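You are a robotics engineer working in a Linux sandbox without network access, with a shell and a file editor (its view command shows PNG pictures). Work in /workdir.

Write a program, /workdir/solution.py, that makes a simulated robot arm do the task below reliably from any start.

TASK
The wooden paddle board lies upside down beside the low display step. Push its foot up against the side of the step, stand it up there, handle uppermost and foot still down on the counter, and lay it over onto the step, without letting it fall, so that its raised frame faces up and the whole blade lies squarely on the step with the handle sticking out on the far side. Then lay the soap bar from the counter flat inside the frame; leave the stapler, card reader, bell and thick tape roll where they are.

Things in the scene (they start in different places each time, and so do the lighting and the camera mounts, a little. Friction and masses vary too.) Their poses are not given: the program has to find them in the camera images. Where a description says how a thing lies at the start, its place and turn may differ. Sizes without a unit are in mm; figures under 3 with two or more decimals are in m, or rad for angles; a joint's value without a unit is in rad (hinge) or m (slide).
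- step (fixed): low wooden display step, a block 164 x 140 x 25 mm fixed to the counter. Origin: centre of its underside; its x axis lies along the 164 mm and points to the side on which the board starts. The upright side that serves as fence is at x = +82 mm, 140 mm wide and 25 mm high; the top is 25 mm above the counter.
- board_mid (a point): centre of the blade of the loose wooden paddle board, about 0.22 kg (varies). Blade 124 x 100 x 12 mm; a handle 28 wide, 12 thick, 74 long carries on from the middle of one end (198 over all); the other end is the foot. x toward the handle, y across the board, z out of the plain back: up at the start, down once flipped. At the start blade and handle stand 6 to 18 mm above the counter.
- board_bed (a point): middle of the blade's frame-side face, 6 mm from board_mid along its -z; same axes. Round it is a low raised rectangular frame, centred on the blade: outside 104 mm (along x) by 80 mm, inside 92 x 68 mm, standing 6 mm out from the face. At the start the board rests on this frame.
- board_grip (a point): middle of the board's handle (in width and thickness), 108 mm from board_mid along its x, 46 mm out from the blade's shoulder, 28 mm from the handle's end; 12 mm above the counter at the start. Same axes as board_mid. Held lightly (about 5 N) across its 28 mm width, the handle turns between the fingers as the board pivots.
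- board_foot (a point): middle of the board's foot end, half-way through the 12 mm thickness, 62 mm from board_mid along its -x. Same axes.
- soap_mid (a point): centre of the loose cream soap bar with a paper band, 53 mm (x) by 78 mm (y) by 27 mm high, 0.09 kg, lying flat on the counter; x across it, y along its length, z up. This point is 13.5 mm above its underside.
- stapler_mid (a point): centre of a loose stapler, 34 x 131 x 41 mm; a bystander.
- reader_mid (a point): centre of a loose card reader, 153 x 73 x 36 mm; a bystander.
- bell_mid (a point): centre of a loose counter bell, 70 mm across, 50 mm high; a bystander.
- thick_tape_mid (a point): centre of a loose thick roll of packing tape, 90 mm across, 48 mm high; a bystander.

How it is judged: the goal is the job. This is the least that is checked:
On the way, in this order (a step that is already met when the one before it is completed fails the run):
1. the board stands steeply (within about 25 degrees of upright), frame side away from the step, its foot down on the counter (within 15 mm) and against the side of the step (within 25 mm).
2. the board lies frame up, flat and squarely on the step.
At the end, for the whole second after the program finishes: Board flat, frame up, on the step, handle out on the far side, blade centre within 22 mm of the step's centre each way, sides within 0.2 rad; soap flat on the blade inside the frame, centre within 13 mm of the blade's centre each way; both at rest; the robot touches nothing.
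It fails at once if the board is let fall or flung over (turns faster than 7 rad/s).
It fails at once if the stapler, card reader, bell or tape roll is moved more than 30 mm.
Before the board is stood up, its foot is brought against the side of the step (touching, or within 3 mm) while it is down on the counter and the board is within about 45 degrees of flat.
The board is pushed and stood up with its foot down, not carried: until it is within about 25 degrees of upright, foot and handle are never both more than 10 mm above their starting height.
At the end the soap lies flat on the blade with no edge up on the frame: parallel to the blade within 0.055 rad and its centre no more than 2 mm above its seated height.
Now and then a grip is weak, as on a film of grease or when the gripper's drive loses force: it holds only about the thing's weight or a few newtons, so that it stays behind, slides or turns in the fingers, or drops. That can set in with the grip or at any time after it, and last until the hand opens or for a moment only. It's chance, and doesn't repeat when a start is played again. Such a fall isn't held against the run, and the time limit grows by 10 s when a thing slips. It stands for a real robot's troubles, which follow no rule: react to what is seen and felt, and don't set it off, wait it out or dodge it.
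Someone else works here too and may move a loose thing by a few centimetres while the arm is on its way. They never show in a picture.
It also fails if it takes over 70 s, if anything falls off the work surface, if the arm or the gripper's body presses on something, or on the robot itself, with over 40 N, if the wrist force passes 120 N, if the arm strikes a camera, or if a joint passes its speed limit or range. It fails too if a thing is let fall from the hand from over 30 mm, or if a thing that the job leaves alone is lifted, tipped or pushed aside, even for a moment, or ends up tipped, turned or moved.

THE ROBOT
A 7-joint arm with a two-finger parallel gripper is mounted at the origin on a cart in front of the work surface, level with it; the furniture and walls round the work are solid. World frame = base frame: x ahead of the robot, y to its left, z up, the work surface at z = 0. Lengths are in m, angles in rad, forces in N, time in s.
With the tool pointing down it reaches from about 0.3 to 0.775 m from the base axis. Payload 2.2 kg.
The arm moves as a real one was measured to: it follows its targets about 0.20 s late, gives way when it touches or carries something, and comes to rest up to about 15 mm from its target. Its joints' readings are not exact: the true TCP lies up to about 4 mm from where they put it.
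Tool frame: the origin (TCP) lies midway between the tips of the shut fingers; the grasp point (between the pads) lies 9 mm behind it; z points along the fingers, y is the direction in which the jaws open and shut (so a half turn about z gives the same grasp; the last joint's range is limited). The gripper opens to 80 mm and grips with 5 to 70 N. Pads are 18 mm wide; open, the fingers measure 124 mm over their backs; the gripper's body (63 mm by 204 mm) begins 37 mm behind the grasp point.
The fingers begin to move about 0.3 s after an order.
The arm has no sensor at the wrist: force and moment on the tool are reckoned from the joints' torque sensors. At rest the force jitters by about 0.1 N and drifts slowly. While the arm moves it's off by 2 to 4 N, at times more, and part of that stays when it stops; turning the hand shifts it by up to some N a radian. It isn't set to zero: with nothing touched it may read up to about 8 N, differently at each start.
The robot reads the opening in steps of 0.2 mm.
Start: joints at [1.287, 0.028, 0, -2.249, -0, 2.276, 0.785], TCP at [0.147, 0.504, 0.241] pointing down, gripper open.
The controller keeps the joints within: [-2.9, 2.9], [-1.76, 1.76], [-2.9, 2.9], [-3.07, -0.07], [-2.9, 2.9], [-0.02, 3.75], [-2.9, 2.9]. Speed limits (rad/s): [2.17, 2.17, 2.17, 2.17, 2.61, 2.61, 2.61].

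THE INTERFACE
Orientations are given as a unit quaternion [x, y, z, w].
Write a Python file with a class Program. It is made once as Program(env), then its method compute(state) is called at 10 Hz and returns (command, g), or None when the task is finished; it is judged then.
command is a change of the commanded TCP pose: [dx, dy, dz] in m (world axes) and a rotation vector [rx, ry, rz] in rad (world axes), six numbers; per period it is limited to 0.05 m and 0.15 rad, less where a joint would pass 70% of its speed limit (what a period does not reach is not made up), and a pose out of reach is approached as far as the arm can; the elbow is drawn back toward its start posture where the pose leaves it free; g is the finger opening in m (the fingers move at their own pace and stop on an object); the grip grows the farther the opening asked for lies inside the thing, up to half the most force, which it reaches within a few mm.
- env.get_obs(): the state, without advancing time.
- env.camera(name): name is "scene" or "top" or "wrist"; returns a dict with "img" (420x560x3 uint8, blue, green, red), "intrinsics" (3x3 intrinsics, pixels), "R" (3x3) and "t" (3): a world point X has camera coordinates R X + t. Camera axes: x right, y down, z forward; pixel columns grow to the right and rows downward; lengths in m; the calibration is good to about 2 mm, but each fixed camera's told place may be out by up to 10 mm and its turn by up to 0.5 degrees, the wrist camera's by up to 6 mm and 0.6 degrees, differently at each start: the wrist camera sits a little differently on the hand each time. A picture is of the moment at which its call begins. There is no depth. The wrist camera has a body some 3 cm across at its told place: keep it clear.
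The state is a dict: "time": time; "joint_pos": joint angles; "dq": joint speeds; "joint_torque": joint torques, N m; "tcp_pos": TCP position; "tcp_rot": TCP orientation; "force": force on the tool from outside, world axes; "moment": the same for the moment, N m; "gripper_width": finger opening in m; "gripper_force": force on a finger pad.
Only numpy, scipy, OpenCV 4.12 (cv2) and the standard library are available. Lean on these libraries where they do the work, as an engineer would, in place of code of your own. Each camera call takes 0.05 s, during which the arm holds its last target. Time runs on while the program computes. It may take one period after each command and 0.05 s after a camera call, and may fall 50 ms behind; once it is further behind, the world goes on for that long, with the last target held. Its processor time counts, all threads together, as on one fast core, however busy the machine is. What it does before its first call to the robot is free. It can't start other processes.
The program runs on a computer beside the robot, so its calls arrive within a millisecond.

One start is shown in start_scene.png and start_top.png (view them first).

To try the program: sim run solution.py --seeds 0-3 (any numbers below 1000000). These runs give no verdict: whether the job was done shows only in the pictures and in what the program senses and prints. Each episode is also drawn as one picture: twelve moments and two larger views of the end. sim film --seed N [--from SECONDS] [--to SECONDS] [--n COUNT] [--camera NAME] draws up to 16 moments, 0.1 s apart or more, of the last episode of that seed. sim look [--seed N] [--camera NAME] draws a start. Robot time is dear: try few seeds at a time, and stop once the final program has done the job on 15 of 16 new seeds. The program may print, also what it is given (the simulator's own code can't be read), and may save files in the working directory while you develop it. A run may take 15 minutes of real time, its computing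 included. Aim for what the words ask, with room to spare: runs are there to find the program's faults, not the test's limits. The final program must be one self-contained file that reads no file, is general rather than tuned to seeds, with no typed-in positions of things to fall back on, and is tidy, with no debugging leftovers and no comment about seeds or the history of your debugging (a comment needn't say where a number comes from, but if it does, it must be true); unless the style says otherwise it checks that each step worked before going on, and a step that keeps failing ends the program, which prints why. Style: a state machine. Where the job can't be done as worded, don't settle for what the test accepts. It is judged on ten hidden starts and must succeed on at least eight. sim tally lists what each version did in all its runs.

View /workdir/start_scene.png

View /workdir/start_top.png

```bash
cd /workdir; ls -la; sim --help; nproc; python3 -c "import cv2,scipy,numpy;print(cv2.__version__,scipy.__version__,numpy.__version__)"
```

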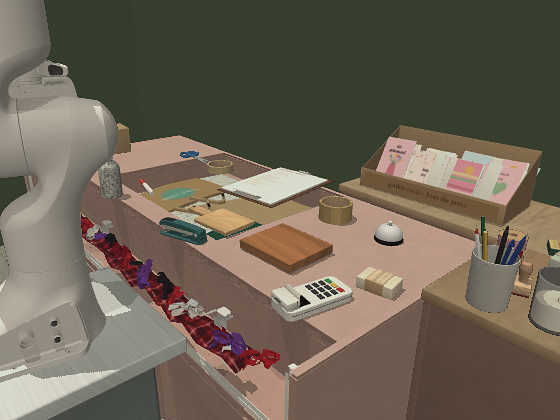

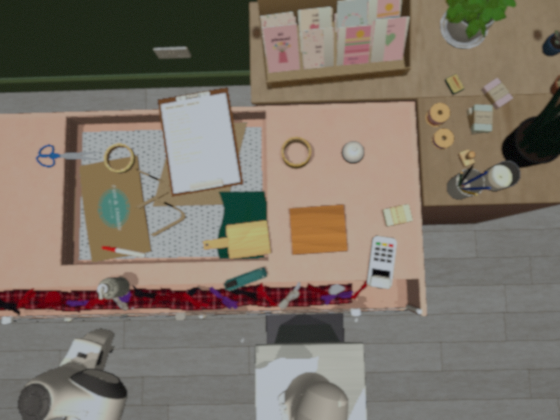

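```text
total 596
drwxr-xr-x  3 agent agent   4096 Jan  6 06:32 .
drwxr-xr-x 23 root  root    4096 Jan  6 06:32 ..
drwxr-xr-x  2 agent agent   4096 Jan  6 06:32 pics
-rw-r--r--  1 agent agent 311849 Jan  1  1970 start_scene.png
-rw-r--r--  1 agent agent 279956 Jan  1  1970 start_top.png
usage: sim [-h] {run,look,film,tally} ...

positional arguments:
  {run,look,film,tally}

options:
  -h, --help            show this help message and exit
4
4.12.0 1.16.1 2.3.5
```

```bash
cd /workdir; for c in run look film tally; do sim $c --help; done; for s in 1 2 3; do sim look --seed $s; done; ls pics
```

```text
usage: sim run [-h] [--seeds SEEDS] [--film] program

positional arguments:
  program

options:
  -h, --help     show this help message and exit
  --seeds SEEDS
  --film
usage: sim look [-h] [--seed SEED] [--camera CAMERA]

options:
  -h, --help       show this help message and exit
  --seed SEED
  --camera CAMERA
usage: sim film [-h] [--seed SEED] [--from START] [--to STOP] [--n N]
                [--camera CAMERA]

options:
  -h, --help       show this help message and exit
  --seed SEED
  --from START
  --to STOP
  --n N
  --camera CAMERA
usage: sim tally [-h] [program]

positional arguments:
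  program

options:
  -h, --help  show this help message and exit
picture: /workdir/pics/look_1.png
picture: /workdir/pics/look_2.png
picture: /workdir/pics/look_3.png
look_1.png
look_2.png
look_3.png
```

View /workdir/pics/look_1.png

View /workdir/pics/look_2.png

View /workdir/pics/look_3.png

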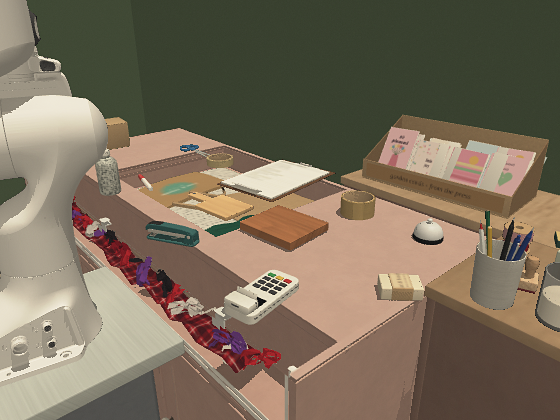

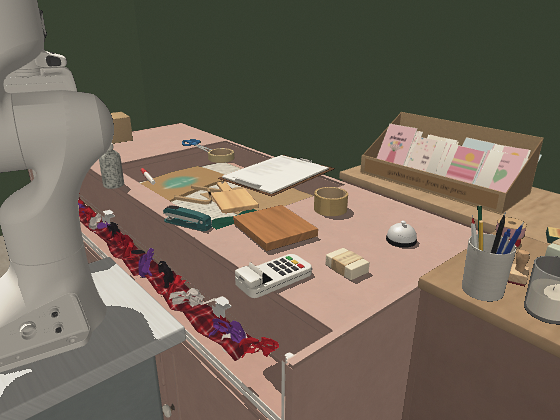

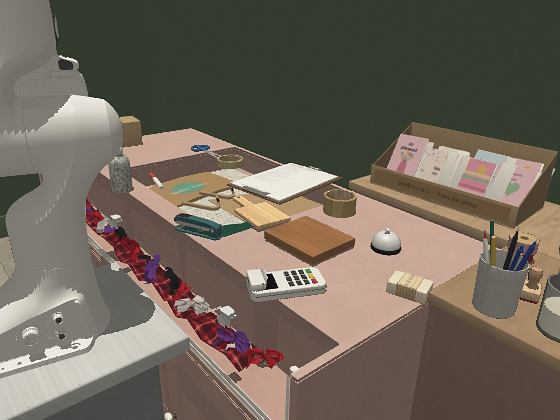

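```bash
mkdir -p /workdir/dev/data && cd /workdir && cat > dev/probe.py <<'E'
import numpy as np, pickle, time, os
from scipy.spatial.transform import Rotation as Ro
class Program:
    def __init__(s, env):
        s.env=env; s.log=[]; s.pics=[]; s.gen=s.run(); s.st=env.get_obs()
        s.p=np.array(s.st['tcp_pos']); s.R=Ro.from_quat(s.st['tcp_rot']); s.g=0.08
    def snap(s,*names):
        for n in names:
            c=s.env.camera(n); s.pics.append((n,c,s.env.get_obs()))
    def move(s,p,yaw,T,hold=10):
        R=Ro.from_euler('z',yaw)*Ro.from_euler('x',np.pi)
        p0,R0=s.p.copy(),s.R; dv=(R*R0.inv()).as_rotvec(); n=int(T*10)
        for i in range(1,n+1+hold):
            u=min(i/n,1); u=u*u*(3-2*u)
            pn=p0+(np.array(p)-p0)*u; Rn=Ro.from_rotvec(dv*u)*R0
            c=np.r_[pn-s.p,(Rn*s.R.inv()).as_rotvec()]; s.p,s.R=pn,Rn
            yield c,s.g
    def run(s):
        print(s.st, s.R.as_matrix())
        s.snap('top','scene','wrist')
        yield from s.move([0.45,0.15,0.30],0,2.5); s.snap('wrist','top','scene')
        yield from s.move([0.45,0.0,0.30],0,1); s.snap('wrist')
        yield from s.move([0.45,0.2,0.15],np.pi/2,2); s.snap('wrist')
        yield from s.move([0.45,-0.2,0.18],0,2.5); s.snap('wrist')
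        s.g=0.0
        yield from s.move([0.45,-0.2,0.18],0,.5); s.snap('wrist')
        k=len(os.listdir('/workdir/dev/data'))
        pickle.dump((s.log,s.pics),open(f'/workdir/dev/data/probe{k}.pkl','wb'))
    def compute(s,st):
        s.st=st; s.log.append((st,s.p.copy(),s.R.as_quat()))
        return next(s.gen,None)
E
sim run dev/probe.py --seeds 0; ls dev/data
```

```text
seed 0: ran (15.42 s, 0.12 s of it while the program computed)
  peaks (forces smoothed over 0.04 s; joint_speed as a share of its limit): {'wrist_N': 1.0, 'joint_speed': 0.34}
  printed:
    {'time': 0.0, 'joint_pos': array([ 1.28689178e+00,  2.75917290e-02,  4.47708677e-05, -2.24895752e+00,
           -1.25127772e-07,  2.27635455e+00,  7.85415266e-01]), 'dq': array([-0.00059936,  0.00079917, -0.00034506,  0.00027792,  0.00039226,
            0.00091777,  0.00014935]), 'joint_torque': array([  0.6936833 , -30.13000273,   0.82040964,  21.11554233,
             0.68134006,   1.98605113,  -0.06303586]), 'tcp_pos': array([0.14701208, 0.50391864, 0.24111413]), 'tcp_rot': array([ 8.00025154e-01,  5.99966452e-01, -7.82236198e-05,  5.79523897e-05]), 'force': array([ 1.72799479,  1.51203412, -2.41724859]), 'moment': array([ 0.19743225, -0.39982444, -0.10965439]), 'gripper_force': 0.0, 'gripper_width': 0.080538} [[ 2.80080501e-01  9.59976515e-01 -5.56227476e-05]
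     [ 9.59976497e-01 -2.80080507e-01 -1.86589834e-04]
     [-1.94700706e-04 -1.13635611e-06 -9.99999981e-01]]
seed 0 drawn, picture: /workdir/pics/film_1_0.png
1 run
probe0.pkl
```

```bash
cd /workdir && cat > dev/v.py <<'E'
import pickle,numpy as np,cv2
from scipy.spatial.transform import Rotation as Ro
np.set_printoptions(precision=4,suppress=True,linewidth=200)
log,pics=pickle.load(open('dev/data/probe0.pkl','rb'))
for n,c,st in pics:
    R=np.array(c['R']);t=np.array(c['t']);C=-R.T@t
    print(n,st['time'],C,np.array(c['intrinsics']).ravel()[[0,2,4,5]])
    if n=='wrist':
        H=Ro.from_quat(st['tcp_rot']).as_matrix(); print(H.T@(C-st['tcp_pos']),(H.T@R.T).ravel())
    else: print(R)
for st,p,q in log[::3]:
    print(round(st['time'],2),p,(st['tcp_pos']-p)*1000,(Ro.from_quat(st['tcp_rot'])*Ro.from_quat(q).inv()).as_rotvec(),st['force'],st['gripper_width'])
im=[c['img'] for n,c,s in pics]
cv2.imwrite('dev/a.png',np.vstack([np.hstack(im[2:5]),np.hstack(im[6:9]),np.hstack([im[9],im[5],im[0]])]))
E
python3 dev/v.py
```

View /workdir/dev/a.png

```text
top 0.05 [0.4075 0.063  1.3568] [450.8487 287.0716 450.8487 211.4543]
[[-0.0002 -1.      0.0015]
 [-0.9937  0.     -0.1122]
 [ 0.1122 -0.0015 -0.9937]]
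scene 0.1 [-0.1536 -0.7566  0.5019] [469.0879 283.4818 469.0879 208.4986]
[[ 0.7447 -0.6666 -0.0329]
 [-0.2876 -0.276  -0.9171]
 [ 0.6023  0.6925 -0.3972]]
wrist 0.15 [0.1533 0.5846 0.3334] [395.8285 276.4923 395.8285 212.5613]
[ 0.0792 -0.0166 -0.0924] [-0.0004 -0.9318 -0.3629  1.     -0.0001 -0.0006  0.0005 -0.3629  0.9318]
wrist 3.7 [0.5254 0.1654 0.3893] [395.8285 276.4923 395.8285 212.5613]
[ 0.0792 -0.0166 -0.0923] [-0.0002 -0.9318 -0.3631  1.      0.0003 -0.0013  0.0013 -0.3631  0.9318]
top 3.75 [0.4075 0.063  1.3568] [450.8487 287.0716 450.8487 211.4543]
[[-0.0002 -1.      0.0015]
 [-0.9937  0.     -0.1122]
 [ 0.1122 -0.0015 -0.9937]]
scene 3.8 [-0.1536 -0.7566  0.5019] [469.0879 283.4818 469.0879 208.4986]
[[ 0.7447 -0.6666 -0.0329]
 [-0.2876 -0.276  -0.9171]
 [ 0.6023  0.6925 -0.3972]]
wrist 5.85 [0.5362 0.0169 0.388 ] [395.8285 276.4923 395.8285 212.5613]
[ 0.0793 -0.0166 -0.0923] [-0.0007 -0.9318 -0.3629  1.     -0.0001 -0.0016  0.0015 -0.3629  0.9318]
wrist 8.9 [0.4301 0.2748 0.2408] [395.8285 276.4923 395.8285 212.5613]
[ 0.0792 -0.0165 -0.0923] [-0.0004 -0.9318 -0.3629  1.     -0.0001 -0.0006  0.0005 -0.3629  0.9318]
wrist 12.45 [ 0.5243 -0.18    0.2707] [395.8285 276.4923 395.8285 212.5613]
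[ 0.0792 -0.0165 -0.0923] [-0.0003 -0.9318 -0.3629  1.     -0.0001 -0.0005  0.0004 -0.3629  0.9318]
wrist 14.0 [ 0.5245 -0.1799  0.2707] [395.8285 276.4923 395.8285 212.5613]
[ 0.0792 -0.0165 -0.0923] [-0.0003 -0.9318 -0.3629  1.     -0.0001 -0.0005  0.0005 -0.3629  0.9318]
0.0 [0.147  0.5039 0.2411] [0. 0. 0.] [0. 0. 0.] [ 1.728   1.512  -2.4172] 0.080538
0.45 [0.1591 0.4899 0.2435] [-9.7027 12.9426 -2.7876] [-0.001   0.0002  0.0463] [ 0.0306  1.2438 -3.2201] 0.080538
0.75 [0.191  0.4525 0.2497] [-17.96    32.7448 -11.3661] [-0.0095  0.0036  0.1068] [ 1.0249  3.0079 -3.2037] 0.07998
1.05 [0.2365 0.3993 0.2585] [-22.0865  44.5029 -13.0583] [-0.003   0.0077  0.1397] [ 2.5594  1.8079 -4.4088] 0.07998
1.35 [0.2894 0.3376 0.2688] [-24.5775  47.9023 -13.0287] [0.0038 0.0127 0.1553] [ 2.8537  0.5598 -3.6586] 0.07998
1.65 [0.3433 0.2746 0.2793] [-24.4056  44.8866 -12.0252] [0.0072 0.011  0.1565] [ 5.2309  1.8962 -5.3893] 0.07998
1.95 [0.392  0.2177 0.2887] [-23.8771  36.8717 -12.3374] [0.0134 0.0073 0.1414] [ 5.5684  0.5699 -4.0263] 0.07998
2.25 [0.4292 0.1743 0.296 ] [-22.8969  25.2041 -10.7668] [0.0219 0.0015 0.11  ] [ 4.4584 -2.1418 -2.7203] 0.07998
2.55 [0.4486 0.1517 0.2997] [-14.8193  10.5621  -4.4989] [ 0.0229 -0.008   0.0624] [ 6.4174 -2.9716 -3.0728] 0.07998
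2.85 [0.45 0.15 0.3 ] [-3.3605 -2.101  -3.9819] [ 0.0146 -0.0087  0.0196] [ 5.1235 -4.0131 -3.1766] 0.07998
3.15 [0.45 0.15 0.3 ] [-2.6866 -1.2946 -4.459 ] [ 0.0068 -0.0098  0.0182] [ 6.869  -3.1321 -4.3708] 0.07998
3.45 [0.45 0.15 0.3 ] [-2.4306 -2.1313 -4.1415] [ 0.0015 -0.012   0.0169] [ 4.5145 -2.8637 -2.7714] 0.07998
3.9 [0.45   0.1458 0.3   ] [-2.1671  1.2725 -4.0844] [-0.0047 -0.0141  0.0156] [ 4.725  -2.9889 -3.6092] 0.07998
4.2 [0.45   0.0972 0.3   ] [ 1.0703 35.4772 -4.5305] [-0.0073 -0.0091 -0.0037] [ 5.1939 -1.124  -2.3416] 0.07998
4.5 [0.45   0.0324 0.3   ] [ 9.8005 42.7454 -6.105 ] [-0.0012  0.0025 -0.0172] [ 5.3598 -3.6454 -3.3997] 0.07998
4.8 [0.45 0.   0.3 ] [ 9.3876 15.592  -5.2302] [ 0.0078  0.0024 -0.0225] [ 5.2596 -3.0225 -3.3515] 0.07998
5.1 [0.45 0.   0.3 ] [ 7.71    0.8759 -4.7765] [ 0.009   0.0012 -0.0197] [ 5.1448 -3.2797 -2.8165] 0.07998
5.4 [0.45 0.   0.3 ] [ 7.192   2.5048 -4.6007] [ 0.002   0.0007 -0.0147] [ 5.5683 -2.673  -3.54  ] 0.07998
5.7 [0.45 0.   0.3 ] [ 6.9209  1.0443 -4.3166] [-0.0043  0.0001 -0.013 ] [ 5.4125 -3.6313 -4.0514] 0.07998
6.05 [0.45   0.0056 0.2958] [ 6.4859 -5.0363 -0.0952] [-0.0103 -0.0002 -0.0499] [ 5.2667 -2.5868 -3.3719] 0.07998
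6.35 [0.45   0.0312 0.2766] [  1.5798 -19.7406  13.2136] [-0.0182  0.0089 -0.1466] [ 5.8052 -2.9575 -2.1207] 0.07998
6.65 [0.45   0.0704 0.2472] [ -0.976  -29.9578  22.0446] [-0.0234  0.0031 -0.2123] [ 5.9394 -2.0701 -3.2022] 0.07998
6.95 [0.45   0.115  0.2138] [ -1.4971 -31.5052  24.0217] [-0.0221 -0.0004 -0.2363] [ 2.8753 -0.7267 -2.4189] 0.07998
7.25 [0.45   0.1568 0.1824] [ -2.6284 -29.2716  22.2333] [-0.0202 -0.0027 -0.2193] [ 2.0502 -0.4639 -4.2623] 0.07998
7.55 [0.45   0.1878 0.1591] [ -7.0412 -23.8136  14.8055] [-0.0194 -0.0031 -0.1608] [ 0.6613  3.0437 -2.8514] 0.07998
7.85 [0.45 0.2  0.15] [ -6.6921 -12.0426   5.1154] [-0.0186 -0.0007 -0.0619] [ 1.0061  2.0586 -2.7918] 0.07998
8.15 [0.45 0.2  0.15] [-4.6565 -6.5197 -0.4859] [-0.0188  0.0022 -0.0118] [-0.1275  2.4883 -2.6954] 0.07998
8.45 [0.45 0.2  0.15] [-4.0665 -6.2685 -0.1024] [-0.0184  0.0013 -0.0081] [-1.3683  1.4634 -1.4572] 0.07998
8.75 [0.45 0.2  0.15] [-4.0613 -6.2626 -0.089 ] [-0.0183  0.0012 -0.0077] [-1.2972  1.3711 -2.0069] 0.07998
9.1 [0.45   0.1927 0.1505] [-4.0602  1.0039 -0.6426] [-0.0183  0.0015  0.0209] [-1.4565  1.4329 -1.7789] 0.07998
9.4 [0.45   0.1584 0.1531] [ 0.7436 23.4854 -3.328 ] [-0.0158  0.0041  0.1129] [-1.4025  1.8543 -3.3317] 0.07998
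9.7 [0.45   0.1033 0.1572] [ 7.2005 35.0257 -9.7498] [-0.0196  0.0149  0.1676] [ 1.1322  2.5718 -3.9293] 0.07998
10.0 [0.45   0.0358 0.1623] [  8.3894  40.0219 -10.1222] [-0.0175  0.017   0.1963] [ 1.5739  2.0949 -4.1223] 0.07998
10.3 [ 0.45   -0.0358  0.1677] [ 7.5992 40.6505 -9.3524] [-0.012   0.0113  0.2028] [ 3.918   1.0977 -2.1685] 0.07998
10.6 [ 0.45   -0.1033  0.1728] [ 3.8678 37.0443 -9.8421] [-0.0104  0.0031  0.1901] [ 4.4927 -0.6586 -2.6638] 0.07998
10.9 [ 0.45   -0.1584  0.1769] [-2.2806 30.1264 -7.6067] [-0.0138 -0.0062  0.1595] [ 5.7669 -0.7619 -4.5321] 0.07998
11.2 [ 0.45   -0.1927  0.1795] [-5.2723 18.3838 -1.3182] [-0.0166 -0.0114  0.1076] [ 4.8322 -1.7289 -3.7101] 0.07998
11.5 [ 0.45 -0.2   0.18] [-5.3434  1.3381 -0.8855] [-0.018  -0.0092  0.0394] [ 5.046  -2.5187 -2.8024] 0.07998
11.8 [ 0.45 -0.2   0.18] [-4.1065 -0.3771 -1.8216] [-0.0182 -0.0073  0.0254] [ 6.8064 -2.3039 -3.2661] 0.07998
12.1 [ 0.45 -0.2   0.18] [-3.7946  0.1857 -1.9109] [-0.0172 -0.0075  0.0242] [ 6.7041 -2.9726 -3.7284] 0.07998
12.4 [ 0.45 -0.2   0.18] [-3.7832  0.1364 -1.9644] [-0.0163 -0.0078  0.0235] [ 5.7435 -2.284  -3.2174] 0.07998
12.75 [ 0.45 -0.2   0.18] [-3.6942  0.2728 -2.0052] [-0.0155 -0.0081  0.023 ] [ 6.3682 -1.9712 -3.0259] 0.07998
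13.05 [ 0.45 -0.2   0.18] [-3.6339  0.3718 -2.0431] [-0.0149 -0.0084  0.0226] [ 7.0607 -2.4869 -3.0179] 0.054312
13.35 [ 0.45 -0.2   0.18] [-3.5831  0.4526 -2.0745] [-0.0142 -0.0086  0.0222] [ 6.2003 -2.9075 -2.7049] 0.024366
13.65 [ 0.45 -0.2   0.18] [-3.5305  0.533  -2.0927] [-0.0137 -0.0088  0.0219] [ 5.6646 -2.8464 -3.1411] 0.000558
13.95 [ 0.45 -0.2   0.18] [-3.4976  0.6006 -2.118 ] [-0.0132 -0.009   0.0216] [ 5.2074 -2.4381 -2.7308] 0.000372
```

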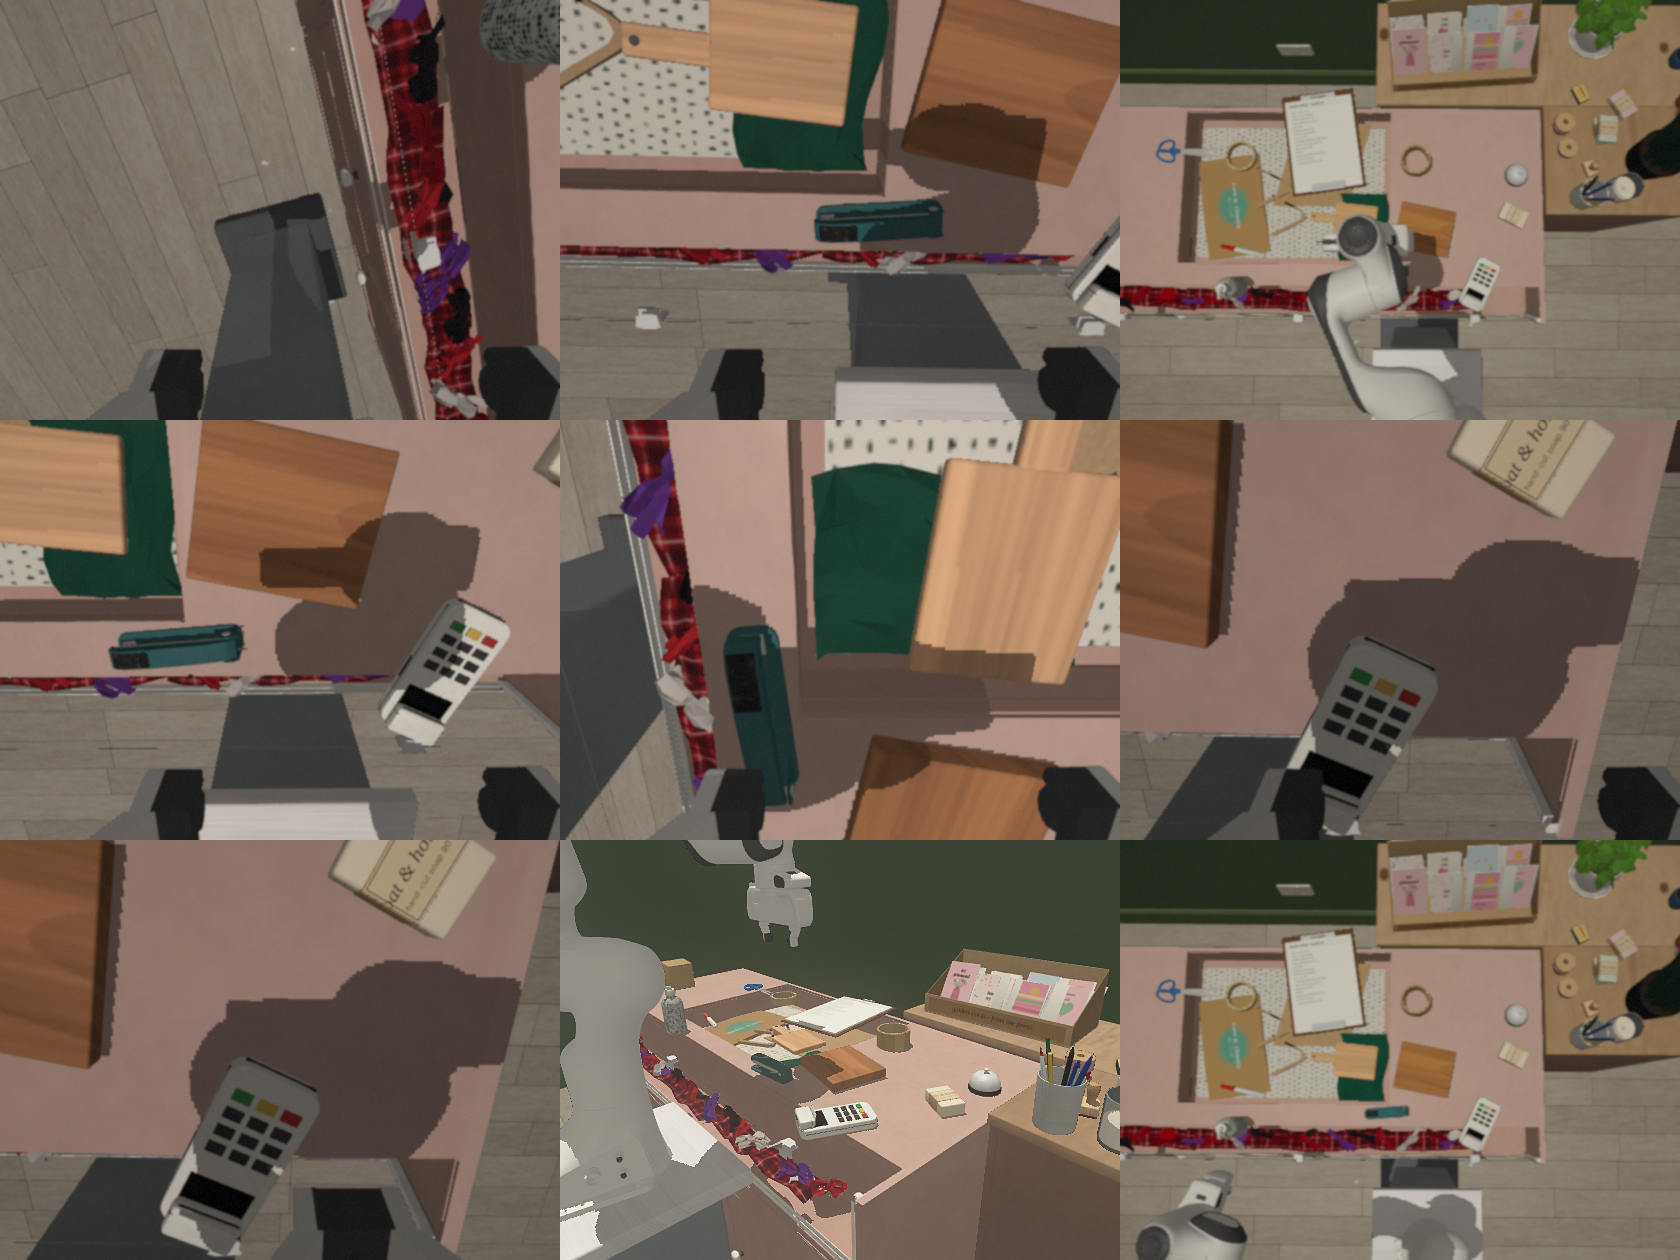

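```bash
cd /workdir && mkdir -p dev/top && for s in $(seq 0 39); do f=$(sim look --seed $s --camera top | sed 's/picture: //'); cp $f dev/top/$s.png; done; ls pics | head -3; python3 -c "
import cv2,numpy as np
im=[cv2.resize(cv2.imread(f'dev/top/{s}.png')[110:320,160:450],None,fx=1.6,fy=1.6,interpolation=cv2.INTER_CUBIC) for s in range(40)]
for k in range(2): cv2.imwrite(f'dev/t{k}.png',np.vstack([np.hstack(im[k*20+i*4:k*20+i*4+4]) for i in range(5)]))
print(cv2.imread('dev/top/0.png').shape)"
```

View /workdir/dev/t0.png

View /workdir/dev/t1.png

```text
film_1_0.png
look_1.png
look_10.png
(420, 560, 3)
```

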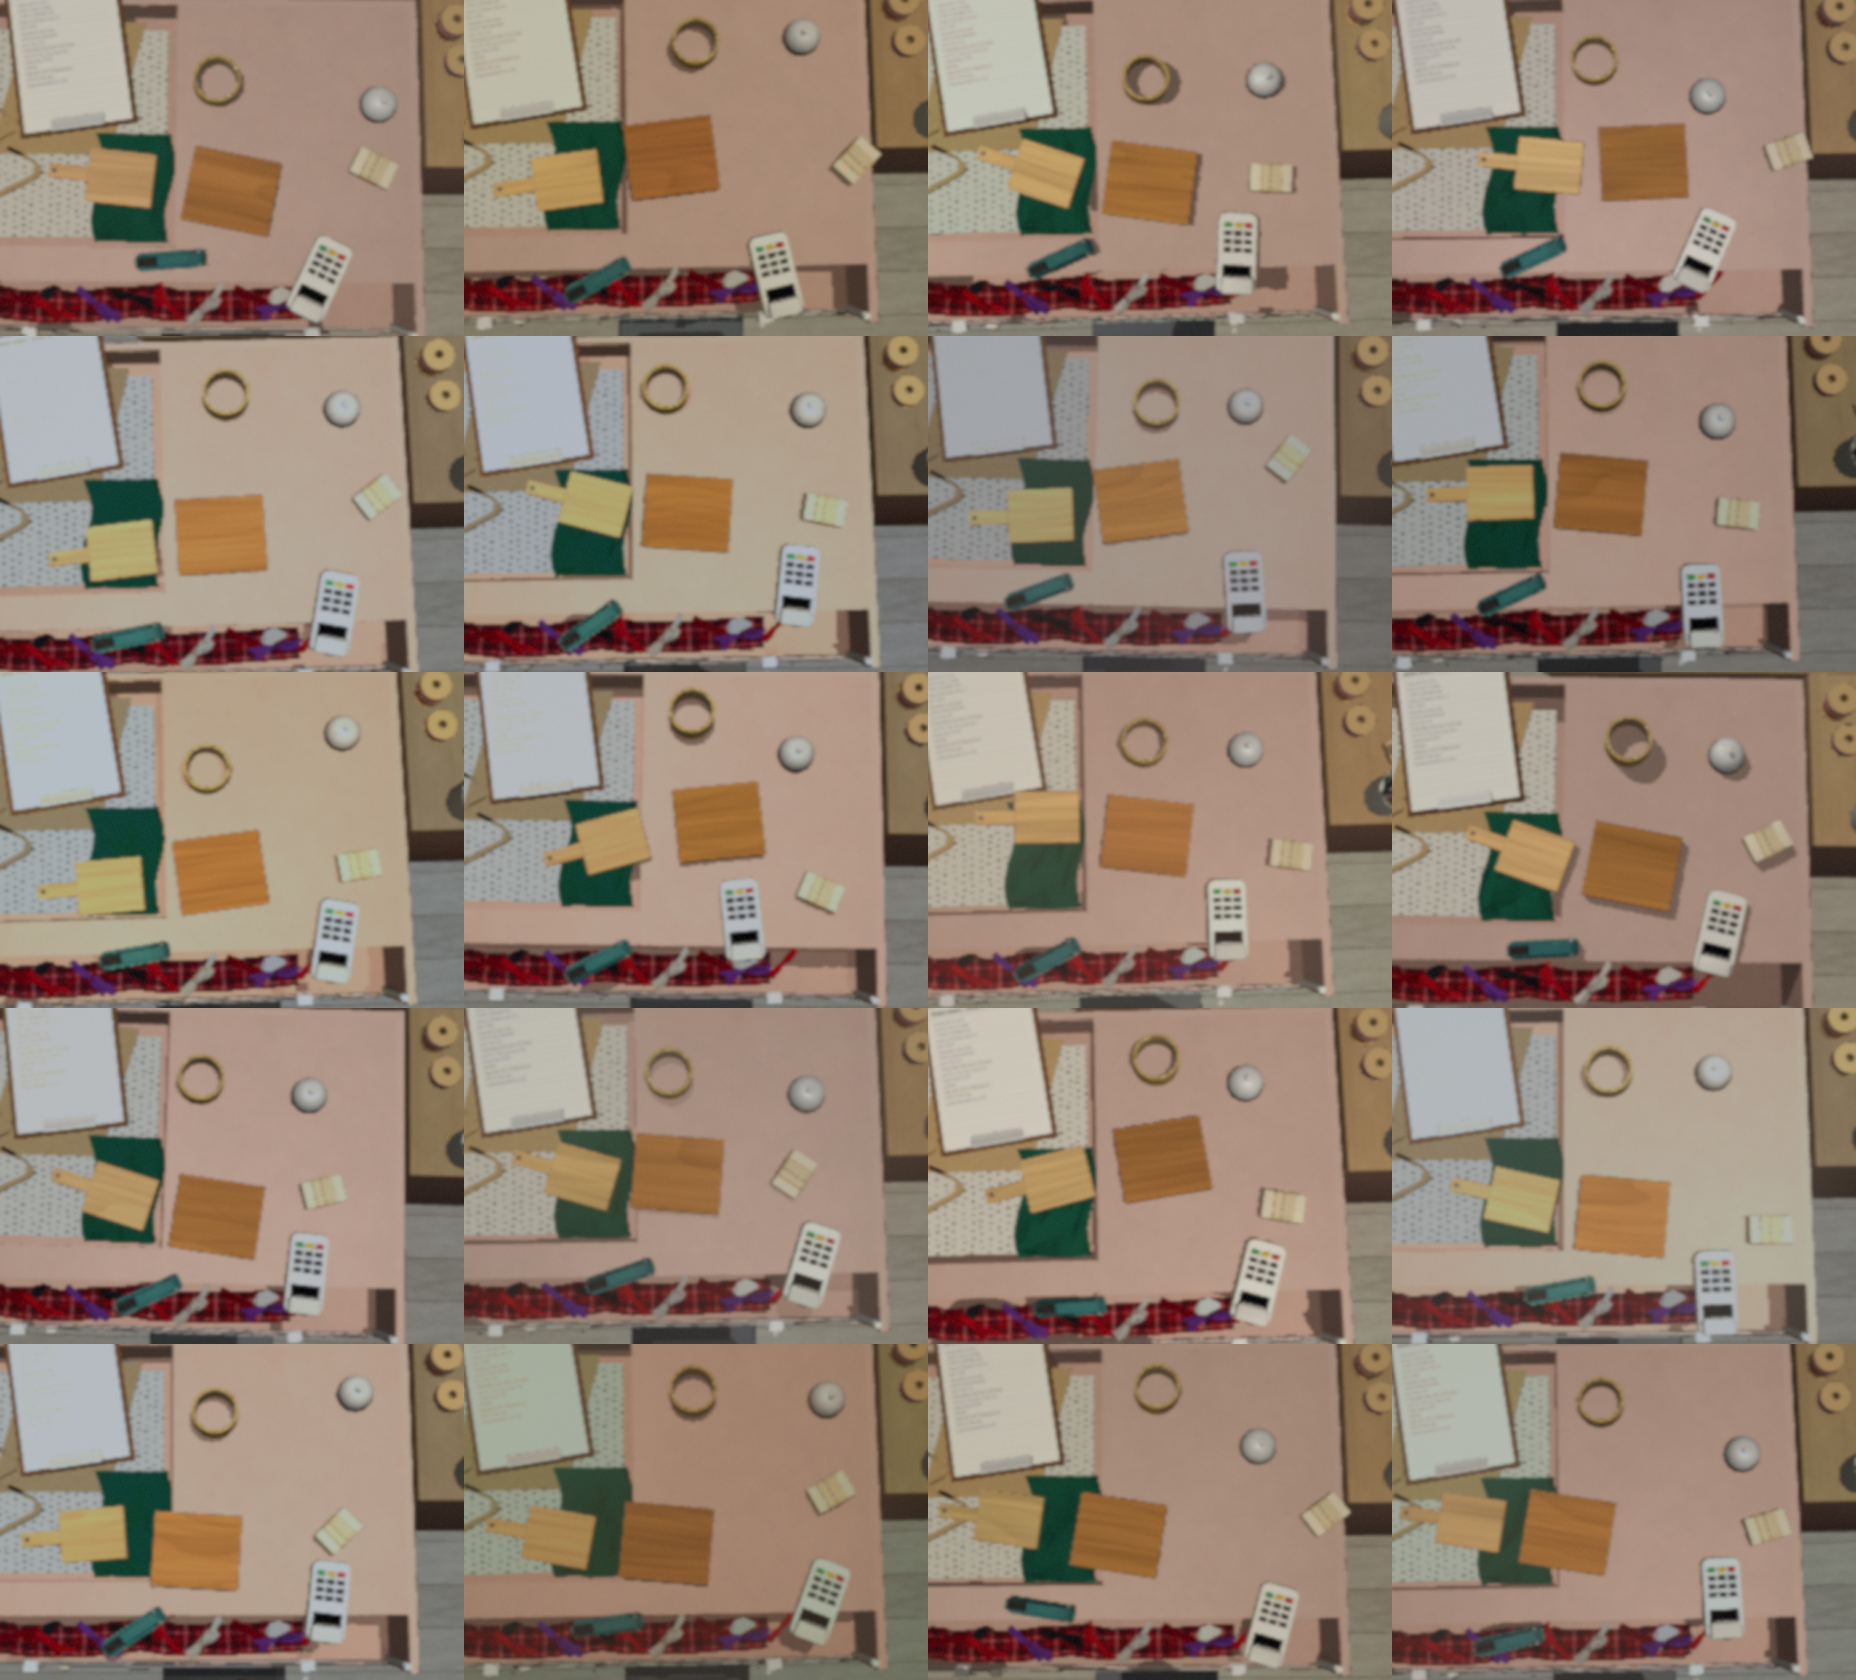

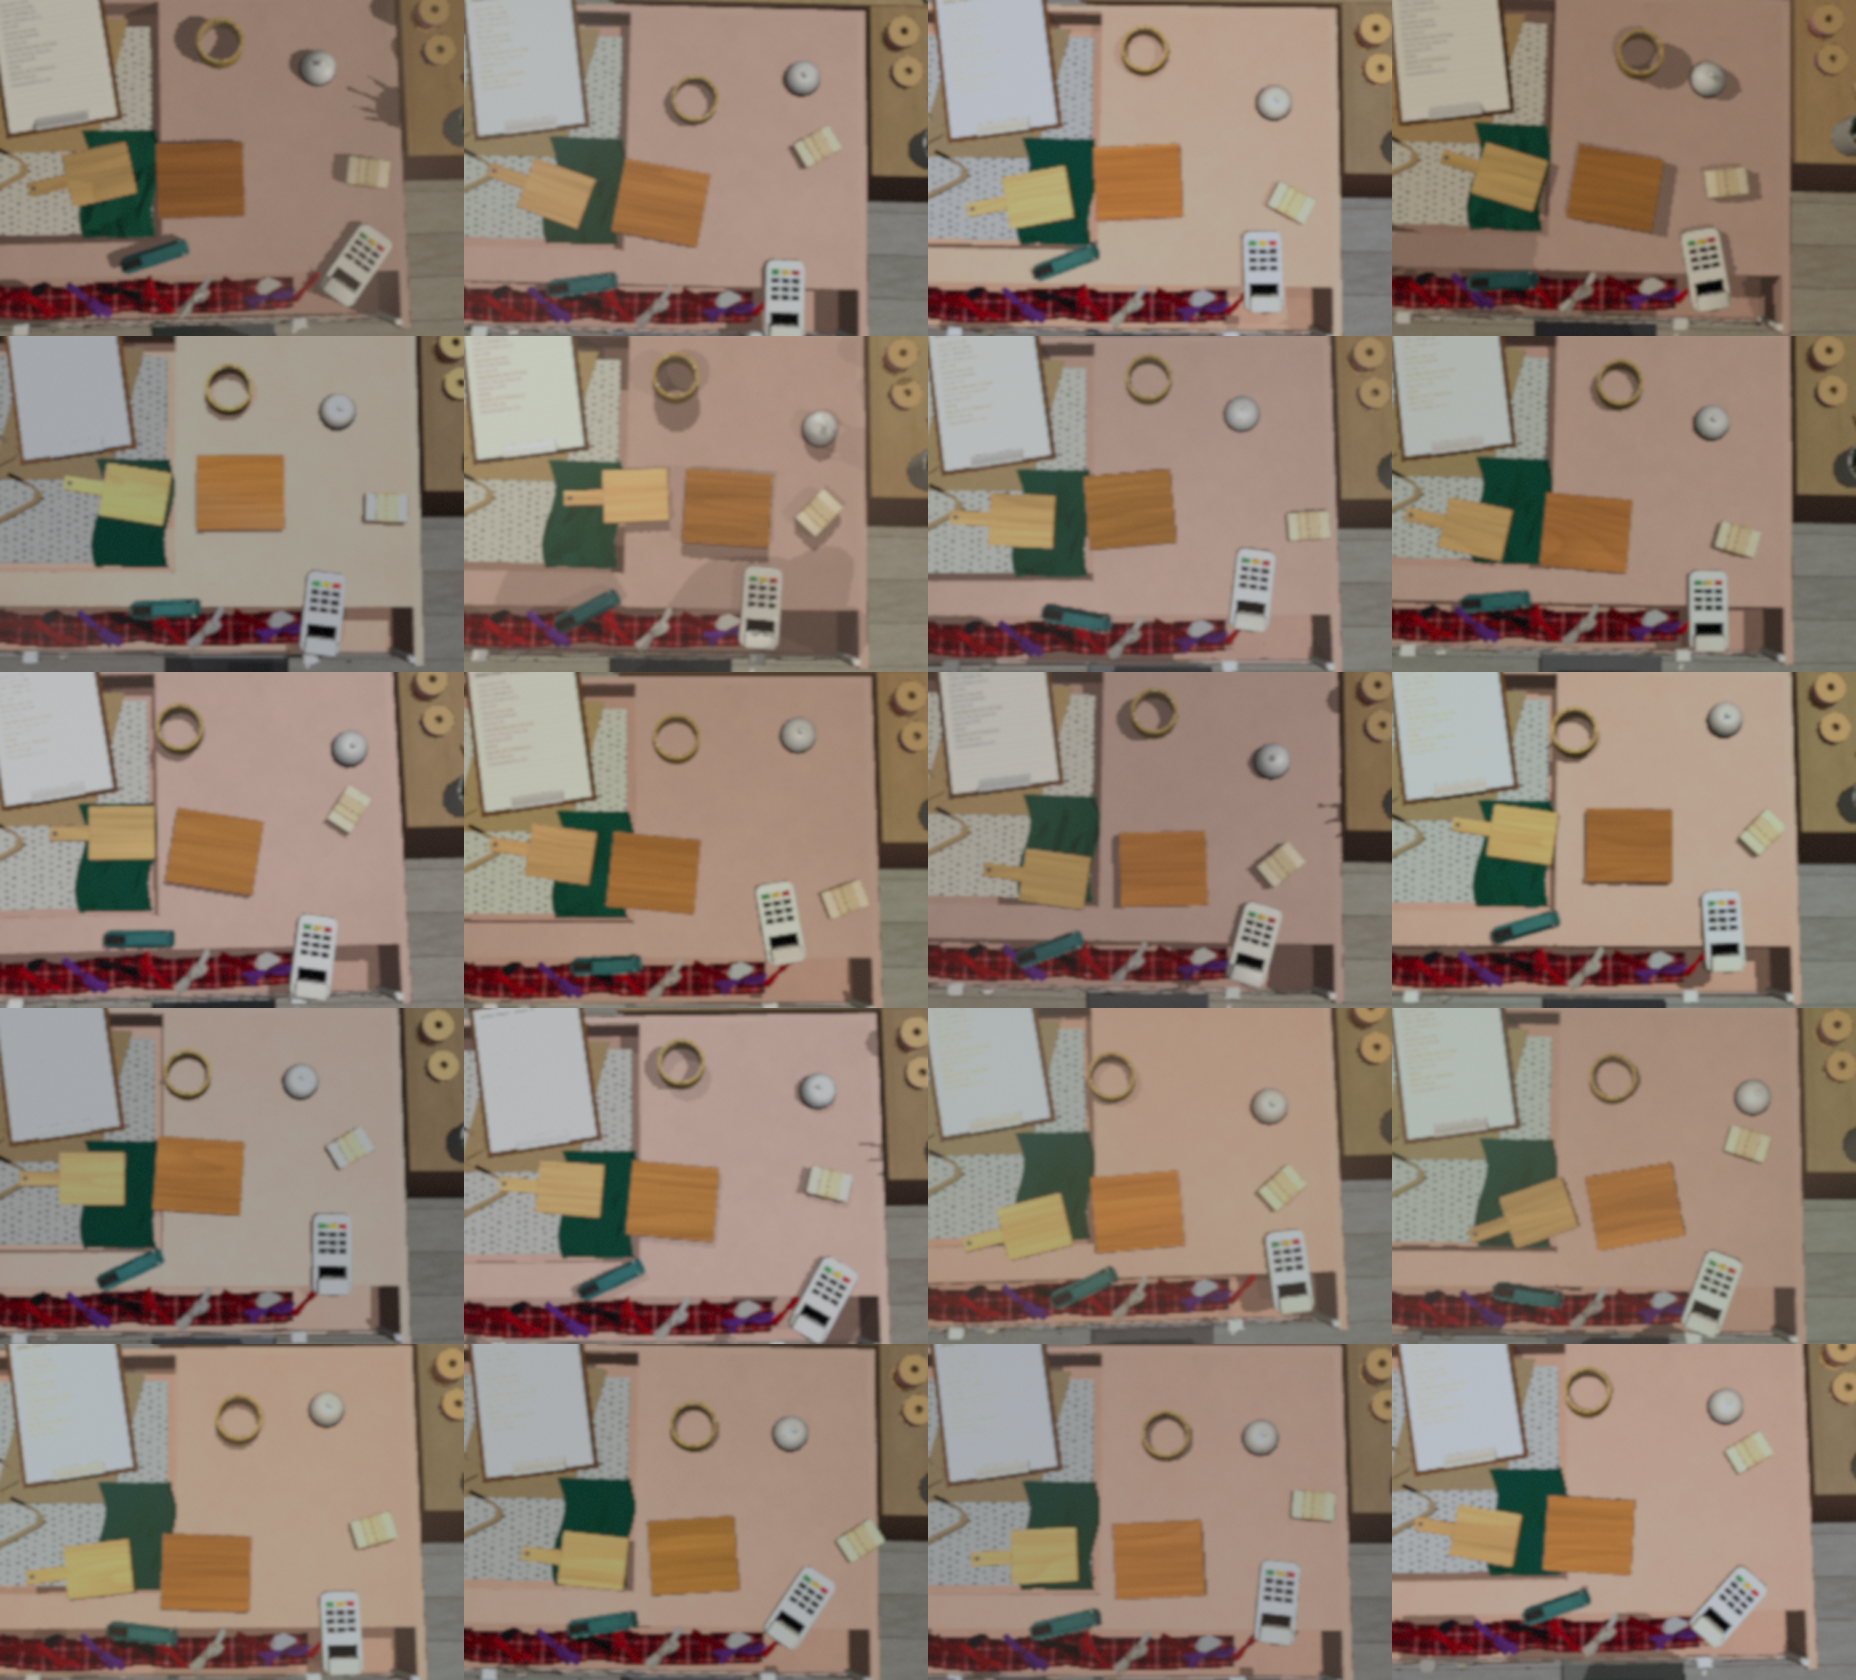

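```bash
cd /workdir && mkdir -p dev/wr && for s in $(seq 0 11); do f=$(sim look --seed $s --camera wrist | sed 's/picture: //'); cp $f dev/wr/$s.png; done; python3 -c "
import cv2,numpy as np,pickle
log,pics=pickle.load(open('dev/data/probe0.pkl','rb'))
z=lambda a,f:cv2.resize(a,None,fx=f,fy=f,interpolation=cv2.INTER_CUBIC)
cv2.imwrite('dev/a.png',np.vstack([z(pics[7][1]['img'],2.5),z(pics[9][1]['img'],2.5)]))
im=[z(cv2.imread(f'dev/wr/{s}.png')[280:,100:],1.8) for s in range(12)]
cv2.imwrite('dev/b.png',np.vstack([np.hstack(im[i*2:i*2+2]) for i in range(6)]))
"
```

View /workdir/dev/a.png

View /workdir/dev/b.png

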